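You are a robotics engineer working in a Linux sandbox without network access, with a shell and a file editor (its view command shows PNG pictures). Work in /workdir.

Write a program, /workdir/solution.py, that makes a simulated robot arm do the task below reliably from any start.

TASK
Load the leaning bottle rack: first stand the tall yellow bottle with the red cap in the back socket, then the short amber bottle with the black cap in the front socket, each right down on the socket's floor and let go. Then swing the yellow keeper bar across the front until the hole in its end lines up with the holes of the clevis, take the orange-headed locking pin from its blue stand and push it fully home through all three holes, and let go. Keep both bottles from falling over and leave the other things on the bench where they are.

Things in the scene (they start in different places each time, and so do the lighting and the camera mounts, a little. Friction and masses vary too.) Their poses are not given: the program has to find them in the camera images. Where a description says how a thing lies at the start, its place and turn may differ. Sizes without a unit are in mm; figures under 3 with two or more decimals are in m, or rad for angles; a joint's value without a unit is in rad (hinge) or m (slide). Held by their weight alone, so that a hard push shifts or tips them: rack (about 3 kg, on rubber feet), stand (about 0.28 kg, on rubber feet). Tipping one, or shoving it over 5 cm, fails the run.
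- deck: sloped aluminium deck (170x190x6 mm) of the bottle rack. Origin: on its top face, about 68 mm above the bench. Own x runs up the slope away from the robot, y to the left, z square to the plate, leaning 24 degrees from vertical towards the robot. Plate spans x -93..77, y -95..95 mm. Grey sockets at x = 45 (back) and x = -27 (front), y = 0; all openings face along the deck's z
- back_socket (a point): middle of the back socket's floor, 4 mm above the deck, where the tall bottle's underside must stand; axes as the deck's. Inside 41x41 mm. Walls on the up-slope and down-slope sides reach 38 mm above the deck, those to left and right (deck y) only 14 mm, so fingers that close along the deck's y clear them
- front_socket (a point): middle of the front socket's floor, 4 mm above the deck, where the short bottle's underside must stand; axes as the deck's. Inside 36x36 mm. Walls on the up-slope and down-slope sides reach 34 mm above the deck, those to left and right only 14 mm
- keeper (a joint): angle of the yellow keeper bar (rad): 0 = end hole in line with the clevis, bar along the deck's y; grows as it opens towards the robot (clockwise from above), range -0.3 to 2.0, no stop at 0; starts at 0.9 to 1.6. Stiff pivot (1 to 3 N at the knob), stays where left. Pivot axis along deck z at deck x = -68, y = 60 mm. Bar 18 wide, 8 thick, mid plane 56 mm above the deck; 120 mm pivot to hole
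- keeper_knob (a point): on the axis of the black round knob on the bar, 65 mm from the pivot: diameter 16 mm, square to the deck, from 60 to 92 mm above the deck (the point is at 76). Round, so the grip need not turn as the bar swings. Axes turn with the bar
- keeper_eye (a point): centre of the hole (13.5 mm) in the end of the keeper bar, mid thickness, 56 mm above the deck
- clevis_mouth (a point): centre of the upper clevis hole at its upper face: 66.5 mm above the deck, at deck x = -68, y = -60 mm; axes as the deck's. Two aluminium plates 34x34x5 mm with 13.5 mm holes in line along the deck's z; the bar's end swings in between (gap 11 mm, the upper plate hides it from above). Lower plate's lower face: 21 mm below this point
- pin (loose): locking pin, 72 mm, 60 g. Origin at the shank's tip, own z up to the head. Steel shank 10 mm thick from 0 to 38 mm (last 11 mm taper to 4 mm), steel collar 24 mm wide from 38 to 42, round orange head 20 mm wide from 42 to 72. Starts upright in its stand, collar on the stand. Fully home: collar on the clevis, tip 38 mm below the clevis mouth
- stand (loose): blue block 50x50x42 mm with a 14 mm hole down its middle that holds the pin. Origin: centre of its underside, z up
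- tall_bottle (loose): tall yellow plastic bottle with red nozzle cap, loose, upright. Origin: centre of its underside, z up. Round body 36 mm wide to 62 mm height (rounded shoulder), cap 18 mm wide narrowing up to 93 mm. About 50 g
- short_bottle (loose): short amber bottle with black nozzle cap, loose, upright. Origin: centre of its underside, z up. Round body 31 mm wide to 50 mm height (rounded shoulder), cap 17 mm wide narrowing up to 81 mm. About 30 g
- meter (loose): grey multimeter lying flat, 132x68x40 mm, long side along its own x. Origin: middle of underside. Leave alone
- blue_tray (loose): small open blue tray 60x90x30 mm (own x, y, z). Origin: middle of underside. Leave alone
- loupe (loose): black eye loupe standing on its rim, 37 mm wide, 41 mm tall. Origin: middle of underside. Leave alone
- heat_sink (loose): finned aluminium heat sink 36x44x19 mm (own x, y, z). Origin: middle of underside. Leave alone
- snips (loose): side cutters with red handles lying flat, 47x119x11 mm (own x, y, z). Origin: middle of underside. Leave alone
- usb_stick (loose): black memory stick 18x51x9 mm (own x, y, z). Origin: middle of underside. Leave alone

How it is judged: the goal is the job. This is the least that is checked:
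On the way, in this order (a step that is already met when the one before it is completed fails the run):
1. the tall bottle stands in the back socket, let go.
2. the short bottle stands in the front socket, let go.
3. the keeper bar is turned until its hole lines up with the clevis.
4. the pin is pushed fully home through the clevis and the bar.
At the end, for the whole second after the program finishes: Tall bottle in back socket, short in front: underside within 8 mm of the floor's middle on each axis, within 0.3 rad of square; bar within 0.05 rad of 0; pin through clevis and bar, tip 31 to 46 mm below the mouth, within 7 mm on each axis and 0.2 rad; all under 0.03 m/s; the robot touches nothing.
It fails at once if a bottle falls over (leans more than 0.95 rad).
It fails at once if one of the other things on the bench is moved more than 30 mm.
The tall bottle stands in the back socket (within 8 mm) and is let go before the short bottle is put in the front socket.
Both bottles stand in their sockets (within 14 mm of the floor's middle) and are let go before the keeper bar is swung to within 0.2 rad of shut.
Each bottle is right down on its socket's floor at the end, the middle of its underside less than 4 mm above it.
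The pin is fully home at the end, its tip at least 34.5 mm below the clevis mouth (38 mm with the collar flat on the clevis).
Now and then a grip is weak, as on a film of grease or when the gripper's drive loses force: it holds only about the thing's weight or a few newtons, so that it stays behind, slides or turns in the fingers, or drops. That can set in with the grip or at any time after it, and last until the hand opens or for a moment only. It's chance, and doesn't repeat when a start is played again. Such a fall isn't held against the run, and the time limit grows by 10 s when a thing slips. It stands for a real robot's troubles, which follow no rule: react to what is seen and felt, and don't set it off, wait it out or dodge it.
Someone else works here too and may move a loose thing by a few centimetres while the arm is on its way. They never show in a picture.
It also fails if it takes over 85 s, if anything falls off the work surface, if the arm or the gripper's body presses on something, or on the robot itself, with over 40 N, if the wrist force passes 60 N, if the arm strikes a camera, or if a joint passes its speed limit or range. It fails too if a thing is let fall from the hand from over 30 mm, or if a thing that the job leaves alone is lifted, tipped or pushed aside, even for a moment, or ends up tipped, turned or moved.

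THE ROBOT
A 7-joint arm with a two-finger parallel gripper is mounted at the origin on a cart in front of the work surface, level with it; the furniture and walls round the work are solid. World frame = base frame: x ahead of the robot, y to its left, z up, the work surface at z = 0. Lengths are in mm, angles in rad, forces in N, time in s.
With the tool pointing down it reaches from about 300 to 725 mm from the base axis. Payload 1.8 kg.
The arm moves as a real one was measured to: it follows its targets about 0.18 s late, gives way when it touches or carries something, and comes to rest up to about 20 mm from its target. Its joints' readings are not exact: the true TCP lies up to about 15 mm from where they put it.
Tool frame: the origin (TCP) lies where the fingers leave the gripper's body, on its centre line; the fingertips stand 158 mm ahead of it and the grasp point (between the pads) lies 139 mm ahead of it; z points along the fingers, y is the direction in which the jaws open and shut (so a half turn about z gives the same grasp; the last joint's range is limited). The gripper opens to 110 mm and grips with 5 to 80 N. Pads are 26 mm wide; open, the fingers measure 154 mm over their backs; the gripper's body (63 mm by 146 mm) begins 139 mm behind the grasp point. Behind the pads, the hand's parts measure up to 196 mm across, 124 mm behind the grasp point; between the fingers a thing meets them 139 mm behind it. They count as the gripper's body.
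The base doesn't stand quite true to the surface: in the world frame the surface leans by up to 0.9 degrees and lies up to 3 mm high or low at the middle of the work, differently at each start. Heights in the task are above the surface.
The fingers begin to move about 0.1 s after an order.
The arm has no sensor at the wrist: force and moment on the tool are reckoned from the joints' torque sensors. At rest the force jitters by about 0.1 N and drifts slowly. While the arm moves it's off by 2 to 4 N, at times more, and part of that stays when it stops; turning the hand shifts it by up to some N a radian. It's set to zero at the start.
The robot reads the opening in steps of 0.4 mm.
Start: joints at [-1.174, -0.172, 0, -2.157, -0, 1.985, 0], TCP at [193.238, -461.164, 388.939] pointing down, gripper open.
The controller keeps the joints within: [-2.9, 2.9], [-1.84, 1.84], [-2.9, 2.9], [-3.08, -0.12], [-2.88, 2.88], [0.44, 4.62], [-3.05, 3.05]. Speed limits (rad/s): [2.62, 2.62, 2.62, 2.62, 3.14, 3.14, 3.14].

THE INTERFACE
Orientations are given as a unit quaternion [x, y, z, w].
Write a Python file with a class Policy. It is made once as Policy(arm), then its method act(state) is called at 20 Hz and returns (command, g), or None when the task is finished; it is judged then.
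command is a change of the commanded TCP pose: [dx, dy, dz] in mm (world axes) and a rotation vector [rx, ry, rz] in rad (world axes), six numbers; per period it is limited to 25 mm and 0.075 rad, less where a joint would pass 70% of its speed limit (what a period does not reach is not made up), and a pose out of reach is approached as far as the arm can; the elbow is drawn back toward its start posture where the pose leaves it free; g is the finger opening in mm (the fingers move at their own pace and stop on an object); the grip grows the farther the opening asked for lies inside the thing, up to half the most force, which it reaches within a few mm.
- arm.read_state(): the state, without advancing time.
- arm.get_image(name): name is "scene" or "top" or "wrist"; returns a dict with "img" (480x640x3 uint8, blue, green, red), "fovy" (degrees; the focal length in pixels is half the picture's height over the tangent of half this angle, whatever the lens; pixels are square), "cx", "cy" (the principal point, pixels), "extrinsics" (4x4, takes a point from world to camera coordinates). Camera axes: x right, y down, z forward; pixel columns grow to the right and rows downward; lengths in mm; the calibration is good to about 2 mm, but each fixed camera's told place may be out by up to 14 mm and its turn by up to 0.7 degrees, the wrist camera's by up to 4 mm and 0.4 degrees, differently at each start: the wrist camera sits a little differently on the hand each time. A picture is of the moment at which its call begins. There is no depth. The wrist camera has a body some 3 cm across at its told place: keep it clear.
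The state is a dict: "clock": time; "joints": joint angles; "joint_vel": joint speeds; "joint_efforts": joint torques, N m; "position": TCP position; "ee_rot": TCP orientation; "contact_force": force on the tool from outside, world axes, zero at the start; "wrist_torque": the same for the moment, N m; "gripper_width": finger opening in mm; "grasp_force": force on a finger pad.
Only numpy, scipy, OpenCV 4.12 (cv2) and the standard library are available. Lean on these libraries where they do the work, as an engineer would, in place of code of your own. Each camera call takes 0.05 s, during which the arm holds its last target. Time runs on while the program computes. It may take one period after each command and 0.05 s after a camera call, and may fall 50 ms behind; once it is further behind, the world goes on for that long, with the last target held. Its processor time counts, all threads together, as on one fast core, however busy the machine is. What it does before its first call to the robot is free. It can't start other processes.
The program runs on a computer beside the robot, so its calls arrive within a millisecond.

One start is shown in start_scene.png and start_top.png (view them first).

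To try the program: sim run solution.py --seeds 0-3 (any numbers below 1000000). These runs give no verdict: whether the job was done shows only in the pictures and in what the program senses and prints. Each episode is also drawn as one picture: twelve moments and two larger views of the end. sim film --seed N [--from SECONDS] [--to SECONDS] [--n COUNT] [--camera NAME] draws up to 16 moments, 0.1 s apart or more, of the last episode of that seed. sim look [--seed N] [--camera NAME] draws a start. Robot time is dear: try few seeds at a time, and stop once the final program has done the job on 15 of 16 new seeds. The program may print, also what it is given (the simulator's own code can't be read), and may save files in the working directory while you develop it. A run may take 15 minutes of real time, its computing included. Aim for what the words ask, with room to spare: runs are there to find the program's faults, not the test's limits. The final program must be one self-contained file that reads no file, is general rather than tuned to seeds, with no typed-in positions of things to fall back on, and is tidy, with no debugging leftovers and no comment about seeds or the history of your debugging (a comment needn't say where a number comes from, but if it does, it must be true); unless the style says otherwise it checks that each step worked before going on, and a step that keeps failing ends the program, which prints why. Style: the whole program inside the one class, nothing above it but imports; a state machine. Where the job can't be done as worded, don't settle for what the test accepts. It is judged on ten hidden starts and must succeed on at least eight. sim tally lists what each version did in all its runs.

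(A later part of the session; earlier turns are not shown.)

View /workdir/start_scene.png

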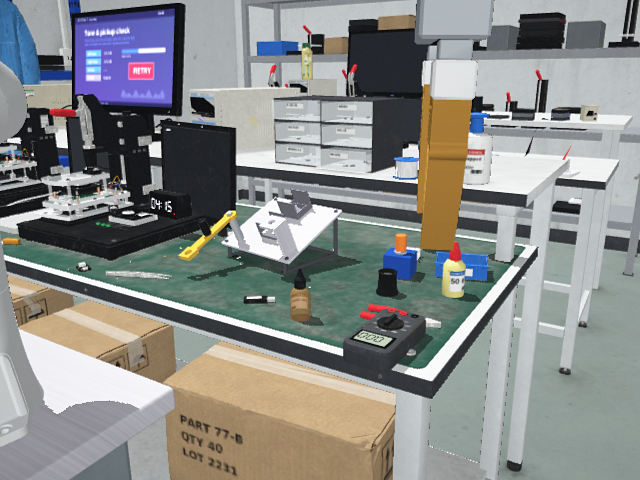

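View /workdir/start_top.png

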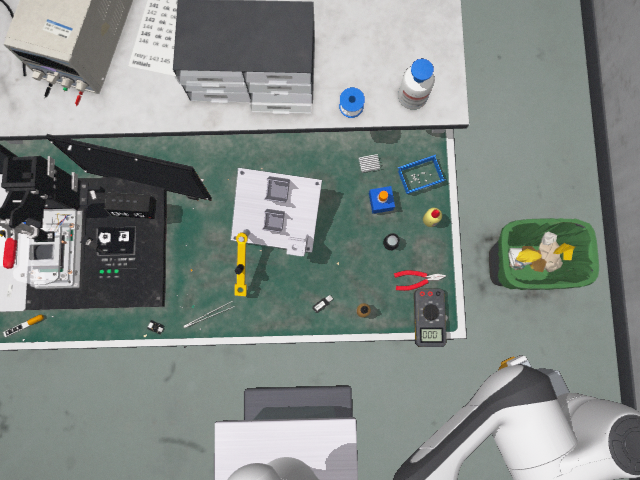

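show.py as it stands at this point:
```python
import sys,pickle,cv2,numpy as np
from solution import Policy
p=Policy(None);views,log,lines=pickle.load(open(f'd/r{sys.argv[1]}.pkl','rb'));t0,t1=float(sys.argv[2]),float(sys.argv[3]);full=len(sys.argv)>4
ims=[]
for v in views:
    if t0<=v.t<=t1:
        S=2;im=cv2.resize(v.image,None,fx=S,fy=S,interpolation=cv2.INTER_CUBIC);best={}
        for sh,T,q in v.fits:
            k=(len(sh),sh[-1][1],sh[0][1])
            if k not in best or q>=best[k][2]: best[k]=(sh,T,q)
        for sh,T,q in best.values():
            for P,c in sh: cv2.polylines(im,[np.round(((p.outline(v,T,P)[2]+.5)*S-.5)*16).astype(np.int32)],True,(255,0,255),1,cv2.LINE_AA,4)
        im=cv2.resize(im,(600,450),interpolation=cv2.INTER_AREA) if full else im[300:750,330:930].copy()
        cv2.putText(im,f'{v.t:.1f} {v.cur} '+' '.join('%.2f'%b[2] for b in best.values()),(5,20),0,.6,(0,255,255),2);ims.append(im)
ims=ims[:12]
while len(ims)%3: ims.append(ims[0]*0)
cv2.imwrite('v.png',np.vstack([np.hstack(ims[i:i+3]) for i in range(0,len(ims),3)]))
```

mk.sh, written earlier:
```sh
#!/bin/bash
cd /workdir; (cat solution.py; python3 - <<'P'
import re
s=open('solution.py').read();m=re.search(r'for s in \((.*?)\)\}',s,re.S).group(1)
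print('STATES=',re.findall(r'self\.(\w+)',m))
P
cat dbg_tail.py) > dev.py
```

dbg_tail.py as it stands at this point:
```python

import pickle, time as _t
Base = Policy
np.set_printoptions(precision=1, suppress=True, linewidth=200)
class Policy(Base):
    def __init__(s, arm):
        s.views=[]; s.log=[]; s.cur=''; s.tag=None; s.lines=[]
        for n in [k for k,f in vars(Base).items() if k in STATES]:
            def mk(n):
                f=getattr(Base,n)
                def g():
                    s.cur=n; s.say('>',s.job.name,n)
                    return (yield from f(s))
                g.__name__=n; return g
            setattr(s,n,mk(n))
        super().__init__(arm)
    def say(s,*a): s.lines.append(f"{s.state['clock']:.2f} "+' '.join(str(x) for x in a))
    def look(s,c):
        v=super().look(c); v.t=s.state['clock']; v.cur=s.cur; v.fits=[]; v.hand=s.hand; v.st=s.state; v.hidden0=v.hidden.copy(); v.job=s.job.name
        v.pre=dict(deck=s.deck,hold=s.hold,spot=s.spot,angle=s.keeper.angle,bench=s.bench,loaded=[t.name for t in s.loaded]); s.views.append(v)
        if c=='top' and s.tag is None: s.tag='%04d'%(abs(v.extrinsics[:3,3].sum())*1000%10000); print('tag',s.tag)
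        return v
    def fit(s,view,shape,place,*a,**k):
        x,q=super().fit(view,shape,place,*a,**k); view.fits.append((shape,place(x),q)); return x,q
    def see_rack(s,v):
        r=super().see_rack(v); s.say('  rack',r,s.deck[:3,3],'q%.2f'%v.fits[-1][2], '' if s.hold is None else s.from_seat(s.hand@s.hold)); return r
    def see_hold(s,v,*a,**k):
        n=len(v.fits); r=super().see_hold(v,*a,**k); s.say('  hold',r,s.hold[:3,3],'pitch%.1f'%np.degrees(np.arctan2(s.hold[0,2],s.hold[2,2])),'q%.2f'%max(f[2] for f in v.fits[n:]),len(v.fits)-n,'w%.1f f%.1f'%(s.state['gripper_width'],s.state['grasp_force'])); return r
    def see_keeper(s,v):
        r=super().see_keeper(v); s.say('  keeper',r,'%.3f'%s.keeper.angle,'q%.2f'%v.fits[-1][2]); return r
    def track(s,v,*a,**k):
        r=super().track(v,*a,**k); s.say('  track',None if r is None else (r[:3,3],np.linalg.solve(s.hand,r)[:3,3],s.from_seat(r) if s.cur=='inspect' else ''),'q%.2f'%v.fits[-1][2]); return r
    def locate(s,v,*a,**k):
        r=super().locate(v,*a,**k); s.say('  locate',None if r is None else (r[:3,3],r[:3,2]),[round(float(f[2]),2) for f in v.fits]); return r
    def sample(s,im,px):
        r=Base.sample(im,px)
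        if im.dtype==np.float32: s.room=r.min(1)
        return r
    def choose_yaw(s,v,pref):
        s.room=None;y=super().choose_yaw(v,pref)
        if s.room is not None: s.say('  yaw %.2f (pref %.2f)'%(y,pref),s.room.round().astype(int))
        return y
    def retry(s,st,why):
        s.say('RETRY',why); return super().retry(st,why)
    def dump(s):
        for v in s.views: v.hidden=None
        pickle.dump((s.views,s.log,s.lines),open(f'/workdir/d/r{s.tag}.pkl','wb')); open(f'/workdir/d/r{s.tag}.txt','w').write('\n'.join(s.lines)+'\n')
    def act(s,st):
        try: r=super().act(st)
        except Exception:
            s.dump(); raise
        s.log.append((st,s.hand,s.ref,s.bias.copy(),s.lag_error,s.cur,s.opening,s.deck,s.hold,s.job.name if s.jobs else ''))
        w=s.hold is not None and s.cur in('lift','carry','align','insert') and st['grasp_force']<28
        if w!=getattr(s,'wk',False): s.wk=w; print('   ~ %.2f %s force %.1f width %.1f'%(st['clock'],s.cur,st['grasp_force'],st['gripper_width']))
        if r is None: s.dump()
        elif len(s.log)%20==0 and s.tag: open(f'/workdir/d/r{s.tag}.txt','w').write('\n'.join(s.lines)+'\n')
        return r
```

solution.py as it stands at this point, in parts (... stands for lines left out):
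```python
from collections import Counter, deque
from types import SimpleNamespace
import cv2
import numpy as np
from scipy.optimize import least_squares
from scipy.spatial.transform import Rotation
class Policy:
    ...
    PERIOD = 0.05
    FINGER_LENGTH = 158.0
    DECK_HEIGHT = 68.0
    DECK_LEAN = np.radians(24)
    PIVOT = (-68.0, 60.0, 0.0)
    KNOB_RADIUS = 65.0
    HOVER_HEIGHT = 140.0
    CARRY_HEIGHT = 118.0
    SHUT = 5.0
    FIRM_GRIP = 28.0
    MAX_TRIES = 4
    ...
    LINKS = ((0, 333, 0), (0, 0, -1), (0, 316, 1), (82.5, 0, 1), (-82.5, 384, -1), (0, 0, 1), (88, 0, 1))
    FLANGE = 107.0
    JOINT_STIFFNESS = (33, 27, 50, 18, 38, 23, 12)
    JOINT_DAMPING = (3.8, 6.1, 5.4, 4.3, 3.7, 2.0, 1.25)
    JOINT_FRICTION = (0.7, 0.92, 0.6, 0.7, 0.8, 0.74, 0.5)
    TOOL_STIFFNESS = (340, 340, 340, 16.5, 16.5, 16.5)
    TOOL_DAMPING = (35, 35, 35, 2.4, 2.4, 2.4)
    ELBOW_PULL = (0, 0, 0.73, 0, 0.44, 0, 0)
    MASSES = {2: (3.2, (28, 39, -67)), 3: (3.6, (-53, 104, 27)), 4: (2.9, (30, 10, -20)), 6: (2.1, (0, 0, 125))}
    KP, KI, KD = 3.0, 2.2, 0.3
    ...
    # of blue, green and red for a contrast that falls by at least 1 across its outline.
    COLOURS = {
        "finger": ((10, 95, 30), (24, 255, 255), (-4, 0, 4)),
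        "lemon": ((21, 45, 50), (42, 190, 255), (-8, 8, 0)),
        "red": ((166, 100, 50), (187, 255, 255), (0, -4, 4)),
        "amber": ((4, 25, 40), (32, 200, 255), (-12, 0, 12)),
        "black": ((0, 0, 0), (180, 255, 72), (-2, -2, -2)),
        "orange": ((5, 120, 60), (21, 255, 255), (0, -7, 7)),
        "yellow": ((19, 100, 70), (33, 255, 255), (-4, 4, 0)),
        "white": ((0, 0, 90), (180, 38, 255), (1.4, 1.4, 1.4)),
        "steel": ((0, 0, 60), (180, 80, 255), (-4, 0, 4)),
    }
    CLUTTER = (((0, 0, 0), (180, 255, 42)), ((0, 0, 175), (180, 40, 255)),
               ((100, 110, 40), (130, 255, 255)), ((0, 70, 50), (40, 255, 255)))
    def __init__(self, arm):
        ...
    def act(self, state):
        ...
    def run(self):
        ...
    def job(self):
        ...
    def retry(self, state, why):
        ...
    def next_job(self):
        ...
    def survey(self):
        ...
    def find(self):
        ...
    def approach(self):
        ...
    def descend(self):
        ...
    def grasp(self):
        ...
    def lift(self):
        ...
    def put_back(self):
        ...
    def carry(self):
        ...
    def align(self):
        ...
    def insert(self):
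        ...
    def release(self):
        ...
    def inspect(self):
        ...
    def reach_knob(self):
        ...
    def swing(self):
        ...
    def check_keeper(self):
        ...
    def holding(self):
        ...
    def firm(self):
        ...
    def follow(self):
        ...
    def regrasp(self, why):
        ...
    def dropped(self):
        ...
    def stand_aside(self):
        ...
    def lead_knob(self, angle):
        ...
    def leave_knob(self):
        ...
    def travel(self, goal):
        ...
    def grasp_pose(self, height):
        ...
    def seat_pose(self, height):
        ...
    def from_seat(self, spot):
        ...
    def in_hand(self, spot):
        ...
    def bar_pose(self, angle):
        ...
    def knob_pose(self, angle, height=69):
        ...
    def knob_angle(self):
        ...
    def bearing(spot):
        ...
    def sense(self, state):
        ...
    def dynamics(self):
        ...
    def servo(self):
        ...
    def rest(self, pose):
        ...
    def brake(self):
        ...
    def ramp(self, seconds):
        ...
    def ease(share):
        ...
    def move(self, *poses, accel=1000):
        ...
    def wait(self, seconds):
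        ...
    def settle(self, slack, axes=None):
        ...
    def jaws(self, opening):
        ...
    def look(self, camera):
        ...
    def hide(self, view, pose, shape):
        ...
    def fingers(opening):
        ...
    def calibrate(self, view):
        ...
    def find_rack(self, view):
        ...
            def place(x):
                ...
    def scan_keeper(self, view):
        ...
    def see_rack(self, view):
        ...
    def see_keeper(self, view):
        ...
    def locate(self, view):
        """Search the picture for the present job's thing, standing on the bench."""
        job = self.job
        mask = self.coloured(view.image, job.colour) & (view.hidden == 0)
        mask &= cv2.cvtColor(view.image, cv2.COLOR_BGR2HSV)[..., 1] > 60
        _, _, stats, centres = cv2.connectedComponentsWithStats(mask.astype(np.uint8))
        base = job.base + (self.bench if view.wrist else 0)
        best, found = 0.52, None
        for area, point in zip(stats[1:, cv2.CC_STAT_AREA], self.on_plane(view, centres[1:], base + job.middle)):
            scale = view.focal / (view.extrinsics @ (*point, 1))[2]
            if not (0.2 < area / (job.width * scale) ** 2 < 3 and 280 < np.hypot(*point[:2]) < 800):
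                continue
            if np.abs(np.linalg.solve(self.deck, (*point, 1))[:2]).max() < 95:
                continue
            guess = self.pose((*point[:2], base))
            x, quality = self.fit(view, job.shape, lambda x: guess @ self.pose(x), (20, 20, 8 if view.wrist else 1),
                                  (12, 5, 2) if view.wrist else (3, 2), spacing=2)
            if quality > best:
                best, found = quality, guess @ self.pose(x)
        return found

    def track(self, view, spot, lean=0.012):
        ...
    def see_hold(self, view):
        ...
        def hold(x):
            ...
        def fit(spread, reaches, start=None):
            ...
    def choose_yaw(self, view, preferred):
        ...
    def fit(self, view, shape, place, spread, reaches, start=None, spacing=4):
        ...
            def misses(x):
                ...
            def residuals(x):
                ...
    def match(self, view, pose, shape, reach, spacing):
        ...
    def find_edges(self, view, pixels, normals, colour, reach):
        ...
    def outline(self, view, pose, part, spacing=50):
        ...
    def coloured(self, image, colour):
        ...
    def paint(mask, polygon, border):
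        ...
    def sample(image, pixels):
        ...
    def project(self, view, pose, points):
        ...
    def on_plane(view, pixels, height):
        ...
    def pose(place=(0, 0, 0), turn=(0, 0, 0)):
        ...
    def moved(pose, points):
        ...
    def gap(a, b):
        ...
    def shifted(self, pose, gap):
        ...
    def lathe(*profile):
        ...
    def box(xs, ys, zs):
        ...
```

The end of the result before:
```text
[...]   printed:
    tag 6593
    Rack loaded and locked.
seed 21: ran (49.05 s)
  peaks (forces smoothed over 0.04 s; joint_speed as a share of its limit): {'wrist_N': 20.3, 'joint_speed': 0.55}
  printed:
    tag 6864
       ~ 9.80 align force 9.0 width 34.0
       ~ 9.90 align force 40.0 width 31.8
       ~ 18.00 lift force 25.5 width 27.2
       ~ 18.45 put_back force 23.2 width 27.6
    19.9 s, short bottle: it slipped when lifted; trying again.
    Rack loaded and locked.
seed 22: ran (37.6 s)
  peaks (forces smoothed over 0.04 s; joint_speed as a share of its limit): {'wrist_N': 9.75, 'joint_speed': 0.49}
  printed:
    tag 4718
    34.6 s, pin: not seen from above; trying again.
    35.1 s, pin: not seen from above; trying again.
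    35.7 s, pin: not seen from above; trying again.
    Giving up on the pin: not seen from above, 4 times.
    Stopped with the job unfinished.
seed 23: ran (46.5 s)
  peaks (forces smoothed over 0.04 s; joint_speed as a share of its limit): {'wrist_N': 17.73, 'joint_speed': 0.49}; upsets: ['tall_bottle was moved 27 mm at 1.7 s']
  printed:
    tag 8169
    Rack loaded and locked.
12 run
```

```bash
cd /workdir; tail -n 14 d/r4718.txt; grep -h yaw d/r{7835,8403,3523,3369,8875,3899,6642,6372,6593,6864,4718,8169}.txt | awk 'NR%2==0' | cut -c1-110; grep -A8 "^9\.[5-9]" d/r6864.txt | head -14; for t in 3523 3369 3899; do grep -B2 -A8 put_back d/r$t.txt | cut -c1-120; done;  python3 show.py 4718 32 35 f
```

View /workdir/v.png

```text
32.05   rack True [659.4  26.4  67.7] q0.97 
32.05   keeper True -0.004 q0.83
32.05 > pin find
32.15   locate None [0.39, 0.33, 0.38]
34.65 RETRY not seen from above
34.65 > pin find
34.70   locate None [0.39, 0.5, 0.0, 0.33]
35.20 RETRY not seen from above
35.20 > pin find
35.25   locate None [0.39, 0.44, 0.0, 0.35]
35.75 RETRY not seen from above
35.75 > pin find
35.80   locate None [0.39, 0.44, 0.0, 0.33]
36.30 RETRY not seen from above
9.55   hold True [ -0.4   0.6 -23.9] pitch-0.2 q0.90 2 w32.9 f40.0
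9.55   rack True [630.   -7.2  68.5] q0.99 [-0.5 -1.2 46.2]
9.95 > tall bottle insert
11.55   hold True [ -2.7   0.2 -26.7] pitch1.0 q0.94 2 w31.8 f40.0
11.55   rack True [629.3  -6.5  68. ] q1.00 [-0.6 -0.6  0.8]
11.55 > tall bottle release
12.75 > tall bottle inspect
12.90   rack True [630.6  -8.   68.5] q0.99 
12.90   track (array([666.9, -13.5,  87.8]), array([  -4.6,    0.9, -118.4]), array([-3.6,  0.4, -1.6])) q0.78
12.90 > short bottle find
13.00   locate (array([ 552. , -275.9,    0. ]), array([0., 0., 1.])) [0.2, 0.93, 0.0, 0.0]
18.60 > short bottle grasp
19.60 > short bottle lift
20.10 > short bottle put_back
20.45   hold True [  1.6   0.3 -18.3] pitch-1.9 q1.00 2 w29.1 f5.8
21.55   track (array([ 667.3, -254.3,    2.2]), array([  0.7,   0.5, -20.4]), '') q0.91
21.55 RETRY it slipped when lifted
21.55 > short bottle grasp
22.70 > short bottle lift
23.20   hold True [  1.5   0.5 -18.4] pitch-1.8 q0.99 2 w26.1 f40.0
24.15 > short bottle carry
26.00 > short bottle align
6.00 > tall bottle lift
6.50   hold True [  1.    0.3 -27.7] pitch-0.6 q0.99 2 w31.8 f40.0
6.50 > tall bottle put_back
6.90   hold True [  1.    0.3 -27.7] pitch-0.7 q0.99 2 w31.8 f40.0
7.95   track (array([ 588.3, -188.4,   -2.7]), array([ -0.2,   0.4, -28.6]), '') q0.91
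7.95 RETRY it slipped when lifted
7.95 > tall bottle grasp
8.95 > tall bottle lift
9.45 > tall bottle put_back
9.80   hold True [  0.1   0.2 -36.3] pitch-0.7 q0.98 2 w34.0 f5.8
10.60   track (array([ 588.5, -188.7,   -2.8]), array([  0.5,  -0.6, -36.6]), '') q0.90
10.60 RETRY it slipped when lifted
10.60 > tall bottle grasp
11.80 > tall bottle lift
12.30   hold True [  1.    0.4 -25.1] pitch-0.9 q1.00 2 w31.8 f40.0
13.25 > tall bottle carry
14.90 > tall bottle align
17.35 > short bottle grasp
18.35 > short bottle lift
18.85 > short bottle put_back
19.20   hold True [  1.3   0.3 -32.1] pitch-1.1 q0.98 2 w29.5 f2.0
20.00   track (array([ 574.4, -289.5,   -1. ]), array([  2.3,   0.4, -32.5]), '') q0.99
20.00 RETRY it slipped when lifted
20.00 > short bottle grasp
21.25 > short bottle lift
21.75   hold True [  1.3   0.5 -19.6] pitch-1.2 q0.89 2 w26.1 f40.0
22.70 > short bottle carry
24.60 > short bottle align
--
40.35 > pin grasp
41.35 > pin lift
41.85 > pin put_back
42.20   hold True [ -0.5  -0.1 -54.2] pitch1.6 q1.00 2 w17.8 f4.7
43.20   track (array([ 648.2, -219.8,    3.7]), array([ -0.2,   1.5, -54.8]), '') q0.98
43.20 RETRY it slipped when lifted
43.20 > pin grasp
44.25 > pin lift
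44.75   hold True [ -0.8   0.4 -50.5] pitch0.3 q1.00 2 w15.1 f40.0
45.70 > pin carry
47.35 > pin align
```

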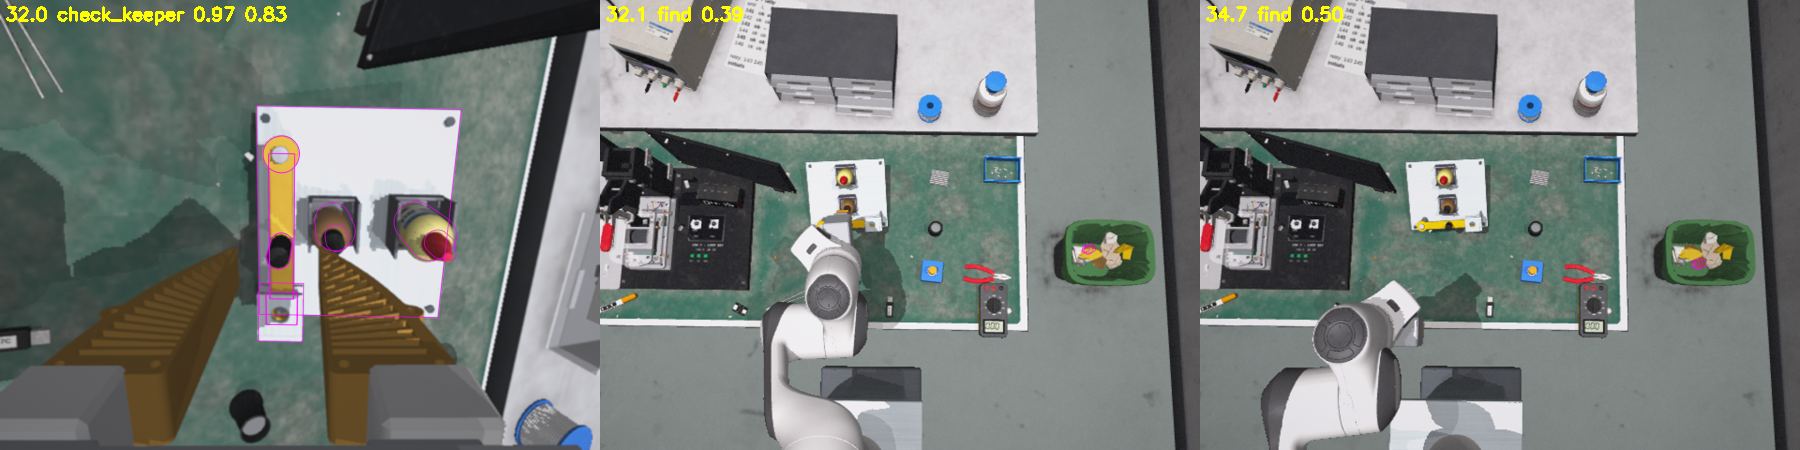

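```bash
cd /workdir; python3 - <<'E'
s=open('solution.py').read()
def rep(a,b):
    global s
    assert a in s,a
    s=s.replace(a,b)
rep('"orange": ((5, 120, 60), (21, 255, 255)','"orange": ((5, 120, 60), (29, 255, 255)')
rep("280 < np.hypot(*point[:2]) < 800","280 < np.hypot(*point[:2]) < 755")
open('solution.py','w').write(s)
s=open('dbg_tail.py').read()
rep("im.dtype==np.float32","im.ndim==2")
open('dbg_tail.py','w').write(s)
E
python3 replay.py locate | awk '{print}' | python3 -c "
import sys,re,collections
d=collections.defaultdict(list)
for l in sys.stdin:
    w=l.split();q=sorted(eval(re.search(r'\[[0-9., ]*\](?= \d+ms)',l).group(0)))[::-1]+[0,0];d[w[2],w[3]].append((q[0],q[1],w[0]))
    if 'None' in l: print(l)
for k,v in d.items(): print(k,'min best',sorted(v)[:3],'max second',max(x[1] for x in v))
"
cat > inj_tail.py <<'E'

Dbg=Policy
class Policy(Dbg):
    def act(s,st):
        r=super().act(st)
        if r is not None and s.jobs and s.job.name==INJ[0] and s.cur==INJ[1]:
            s.n=getattr(s,'n',0)+1
            if INJ[2]<=s.n<INJ[2]+INJ[3]: return r[0],s.job.width+INJ[4]
        return r
E
./mk.sh; (cat dev.py; echo "INJ=('tall bottle','carry',6,4,6)"; cat inj_tail.py) > inj.py; sim run inj.py --seeds 12
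```

```text
('tall', 'find') min best [(0.62, 0, '3899'), (0.63, 0, '3673'), (0.64, 0, '3523')] max second 0
('tall', 'approa') min best [(0.65, 0, '3523'), (0.67, 0, '7827'), (0.68, 0, '6593')] max second 0.12
('short', 'find') min best [(0.73, 0, '4711'), (0.79, 0, '4718'), (0.83, 0.0, '3899')] max second 0.29
('short', 'approa') min best [(0.65, 0.21, '9288'), (0.65, 0.23, '2049'), (0.67, 0, '7835')] max second 0.44
('pin', 'find') min best [(0.82, 0.38, '3899'), (0.87, 0.3, '2049'), (0.88, 0.27, '2297')] max second 0.5
('pin', 'approa') min best [(0.69, 0, '3523'), (0.79, 0, '3369'), (0.91, 0.13, '2049')] max second 0.13
seed 12: ran (14.4 s)
  peaks (forces smoothed over 0.04 s; joint_speed as a share of its limit): {'wrist_N': 2.97, 'joint_speed': 0.42}
  printed:
    tag 7835
       ~ 8.00 carry force 0.0 width 38.6
       ~ 8.35 carry force 0.0 width 6.4
    9.2 s, tall bottle: it left the fingers; trying again.
    11.4 s, tall bottle: not seen from above; trying again.
    11.9 s, tall bottle: not seen from above; trying again.
    12.5 s, tall bottle: not seen from above; trying again.
    Giving up on the tall bottle: not seen from above, 4 times.
    Stopped with the job unfinished.
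seed 12 drawn, picture: /workdir/pics/film_36_12.png
1 run
```

```bash
cd /workdir; python3 - <<'E'
import pickle,cv2,numpy as np
views,log,lines=pickle.load(open('d/r7835.pkl','rb'))
ims=[cv2.resize(v.image[110:370,170:490],None,fx=2,fy=2) for v in views if not v.wrist][1:5]
cv2.imwrite('v.png',np.hstack(ims[:3]))
E
```

View /workdir/v.png

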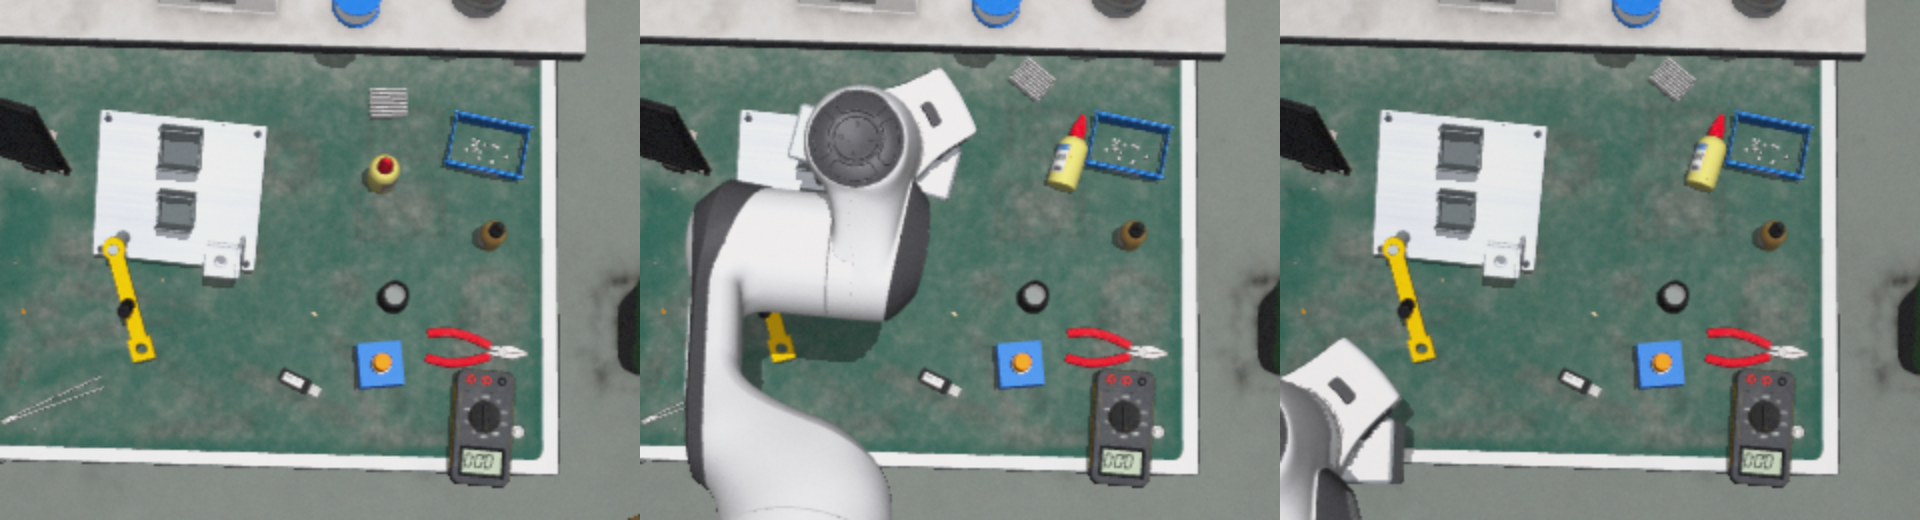

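```bash
cd /workdir; cat > inj_tail.py <<'E'

Dbg=Policy
class Policy(Dbg):
    def act(s,st):
        r=super().act(st)
        if not hasattr(s,'cnt'): s.cnt=Counter()
        if r is not None and s.jobs:
            s.cnt[s.job.name,s.cur]+=1;n=s.cnt[s.job.name,s.cur]
            for j,c,a,l,w in INJ:
                if (j,c)==(s.job.name,s.cur) and a<=n<a+l: return r[0],s.job.width+w
        return r
E
(cat dev.py; echo "INJ=[('tall bottle','insert',9,2,3),('short bottle','lift',18,6,-2),('pin','lift',20,6,-2),('pin','carry',26,2,0.2)]"; cat inj_tail.py) > inj.py; sim run inj.py --seeds 22; sed 's/array//g' d/r4718.txt | cut -c1-150 | sed -n '18,200p'
```

```text
seed 22: ran (56.85 s)
  peaks (forces smoothed over 0.04 s; joint_speed as a share of its limit): {'wrist_N': 17.17, 'joint_speed': 0.46}
  printed:
    tag 4718
       ~ 11.15 insert force 0.0 width 36.7
       ~ 11.25 insert force 41.2 width 31.0
       ~ 17.85 lift force 22.1 width 27.2
       ~ 18.30 put_back force 9.7 width 28.7
    19.8 s, short bottle: it slipped when lifted; trying again.
    22.8 s, short bottle: it slipped when lifted; trying again.
       ~ 24.05 lift force 12.0 width 28.4
       ~ 24.20 lift force 40.0 width 26.5
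    46.9 s, pin: it slipped when lifted; trying again.
       ~ 48.20 lift force 12.8 width 17.4
       ~ 48.35 lift force 40.0 width 15.1
       ~ 50.90 carry force 4.6 width 18.5
       ~ 51.00 align force 40.1 width 15.1
    Rack loaded and locked.
seed 22 drawn, picture: /workdir/pics/film_37_22.png
1 run
9.40   rack True [658.9  23.4  66.1] q0.99 [ -5.9   4.5 100.6]
10.20   hold True [  0.8   0.2 -23.8] pitch-1.6 q0.93 2 w32.9 f40.0
10.20   rack True [658.2  24.6  66.1] q0.99 [-1.6  0.2 46.2]
10.60 > tall bottle insert
11.55   hold True [ -2.9  -0.2 -52.5] pitch-1.8 q0.69 2 w31.0 f40.0
11.55   rack True [657.7  24.7  65.7] q1.00 [ 0.6 -0.4 -0.8]
11.55 > tall bottle release
12.65 > tall bottle inspect
12.80   rack True [658.9  23.5  65.9] q1.00 
12.80   track (([695.9,  26.5,  85.8]), ([   1.2,   -0.3, -118.4]), ([-3. ,  0.7, -1.5])) q0.82
12.80 > short bottle find
12.90   locate (([ 636.7, -198.9,    0. ]), ([0., 0., 1.])) [0.79]
12.90   yaw -0.30 (pref -0.30) [65 32 30 31 35 40 48 54 59 65 61 54 48 43 37 30 31 32]
12.90 > short bottle approach
14.80   locate (([ 640.4, -205.6,   -3.5]), ([0., 0., 1.])) [0.82]
14.80   yaw -0.30 (pref -0.30) [31  0  0  0  0  0  3 13 22 31 37 34 28 22 15  5  0  0]
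14.80 > short bottle descend
15.55   track (([ 640.6, -205.4,   -3.7]), ([  1.3,   0.5, -90.4]), '') q0.97
16.30   track (([ 641. , -204.1,   -1.9]), ([  1.4,   0.1, -36.7]), '') q0.99
16.80   track (([ 641.1, -203.7,   -1.4]), ([  1.3,  -0.3, -18.1]), '') q0.99
16.80 > short bottle grasp
17.80 > short bottle lift
18.30 > short bottle put_back
18.65   hold True [  1.    0.5 -18.3] pitch-1.0 q0.99 2 w28.7 f9.7
19.80   track (([ 640.4, -203.7,   -1.6]), ([  0.3,   0.3, -19.7]), '') q0.97
19.80 RETRY it slipped when lifted
19.80 > short bottle grasp
20.80 > short bottle lift
21.30 > short bottle put_back
21.65   hold True [  0.6   0.8 -19.1] pitch-1.2 q1.00 2 w26.1 f40.0
22.80   track (([ 639. , -204.5,   -1.9]), ([ -0.3,  -0.3, -20.4]), '') q0.99
22.80 RETRY it slipped when lifted
22.80 > short bottle grasp
23.90 > short bottle lift
24.40   hold True [  0.4   0.8 -19. ] pitch-1.1 q1.00 2 w26.5 f40.0
25.35 > short bottle carry
27.00 > short bottle align
27.00   hold True [  0.4   0.8 -19. ] pitch-1.1 q0.87 2 w26.5 f40.0
27.00   rack True [659.3  25.5  66.9] q1.00 [-2.7 -1.7 95.7]
27.85   hold True [  0.4   0.7 -19. ] pitch-1.1 q0.89 2 w26.5 f40.0
27.85   rack True [658.8  26.5  66.7] q1.00 [-1.  -0.3 42.4]
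28.25 > short bottle insert
29.95   hold True [  0.2   0.8 -19. ] pitch-1.1 q1.00 2 w26.5 f40.0
29.95   rack True [658.4  27.2  66.4] q1.00 [ 1.4 -0.9 -0.4]
29.95 > short bottle release
31.15 > short bottle inspect
31.30   rack True [659.2  25.8  66.9] q1.00 
31.30   track (([630.8,  21.6,  56.1]), ([  -0.9,   -2.5, -106.2]), ([-3.6, -2.3, -2.1])) q0.81
31.30 > keeper reach_knob
32.50   rack True [659.   29.2  68.1] q1.00 
32.50   keeper True 1.229 q0.84
33.70 > keeper swing
35.95   rack True [659.1  27.3  67.7] q0.97 
37.45 > keeper check_keeper
37.75   rack True [659.3  26.4  67.6] q0.97 
37.75   keeper True -0.002 q0.77
37.75 > pin find
37.85   locate (([ 459.3, -182.9,    4. ]), ([0., 0., 1.])) [1.0, 0.4]
37.85 > pin approach
40.75   locate (([ 463.6, -187.9,    0.4]), ([0., 0., 1.])) [0.0, 0.07, 1.0]
40.75 > pin descend
41.50   track (([ 463.3, -187.1,    1.3]), ([ -0. ,  -0.1, -79.3]), '') q1.00
41.95   track (([ 463.3, -186.8,    1.6]), ([  0.5,  -0.5, -68.8]), '') q0.99
42.45   track (([ 463.3, -186.2,    1.9]), ([  0.6,  -0.3, -47.8]), '') q0.99
42.45 > pin grasp
43.45 > pin lift
43.95   hold True [ -0.5   0.5 -48.9] pitch0.2 q1.00 2 w15.1 f40.0
44.60 > pin put_back
44.95   hold True [ -0.4   0.5 -48.9] pitch0.2 q1.00 2 w15.1 f40.0
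46.90   track (([ 462.6, -186.2,    1.9]), ([ -1.2,  -0.2, -49.2]), '') q0.98
46.90 RETRY it slipped when lifted
46.90 > pin grasp
48.05 > pin lift
48.55   hold True [ -1.1   0.5 -49.3] pitch0.4 q1.00 2 w15.1 f40.0
49.50 > pin carry
51.00 > pin align
51.00   hold True [ -1.1   0.6 -49.3] pitch0.4 q1.00 2 w15.1 f40.1
51.00   rack True [659.   25.2  66.3] q1.00 [-0.5  2.4 72.3]
51.65   hold True [ -1.1   0.8 -49.3] pitch0.4 q1.00 2 w15.1 f40.0
51.65   rack True [658.8  25.7  66.3] q1.00 [-2.2 -0.6 49.7]
52.30 > pin insert
54.35   hold True [ -1.4   0.7 -49.3] pitch0.4 q1.00 2 w15.1 f40.0
54.35   rack True [658.7  26.7  66.2] q1.00 [-0.8 -0.1 -0.4]
54.35 > pin release
55.35 > pin inspect
55.50   rack True [658.7  25.9  66.3] q1.00 
55.50   track (([585.8, -37.6,  63.3]), ([ -9.8,   3.2, -97.3]), ([-3.5,  1.2, -0.5])) q0.66
```

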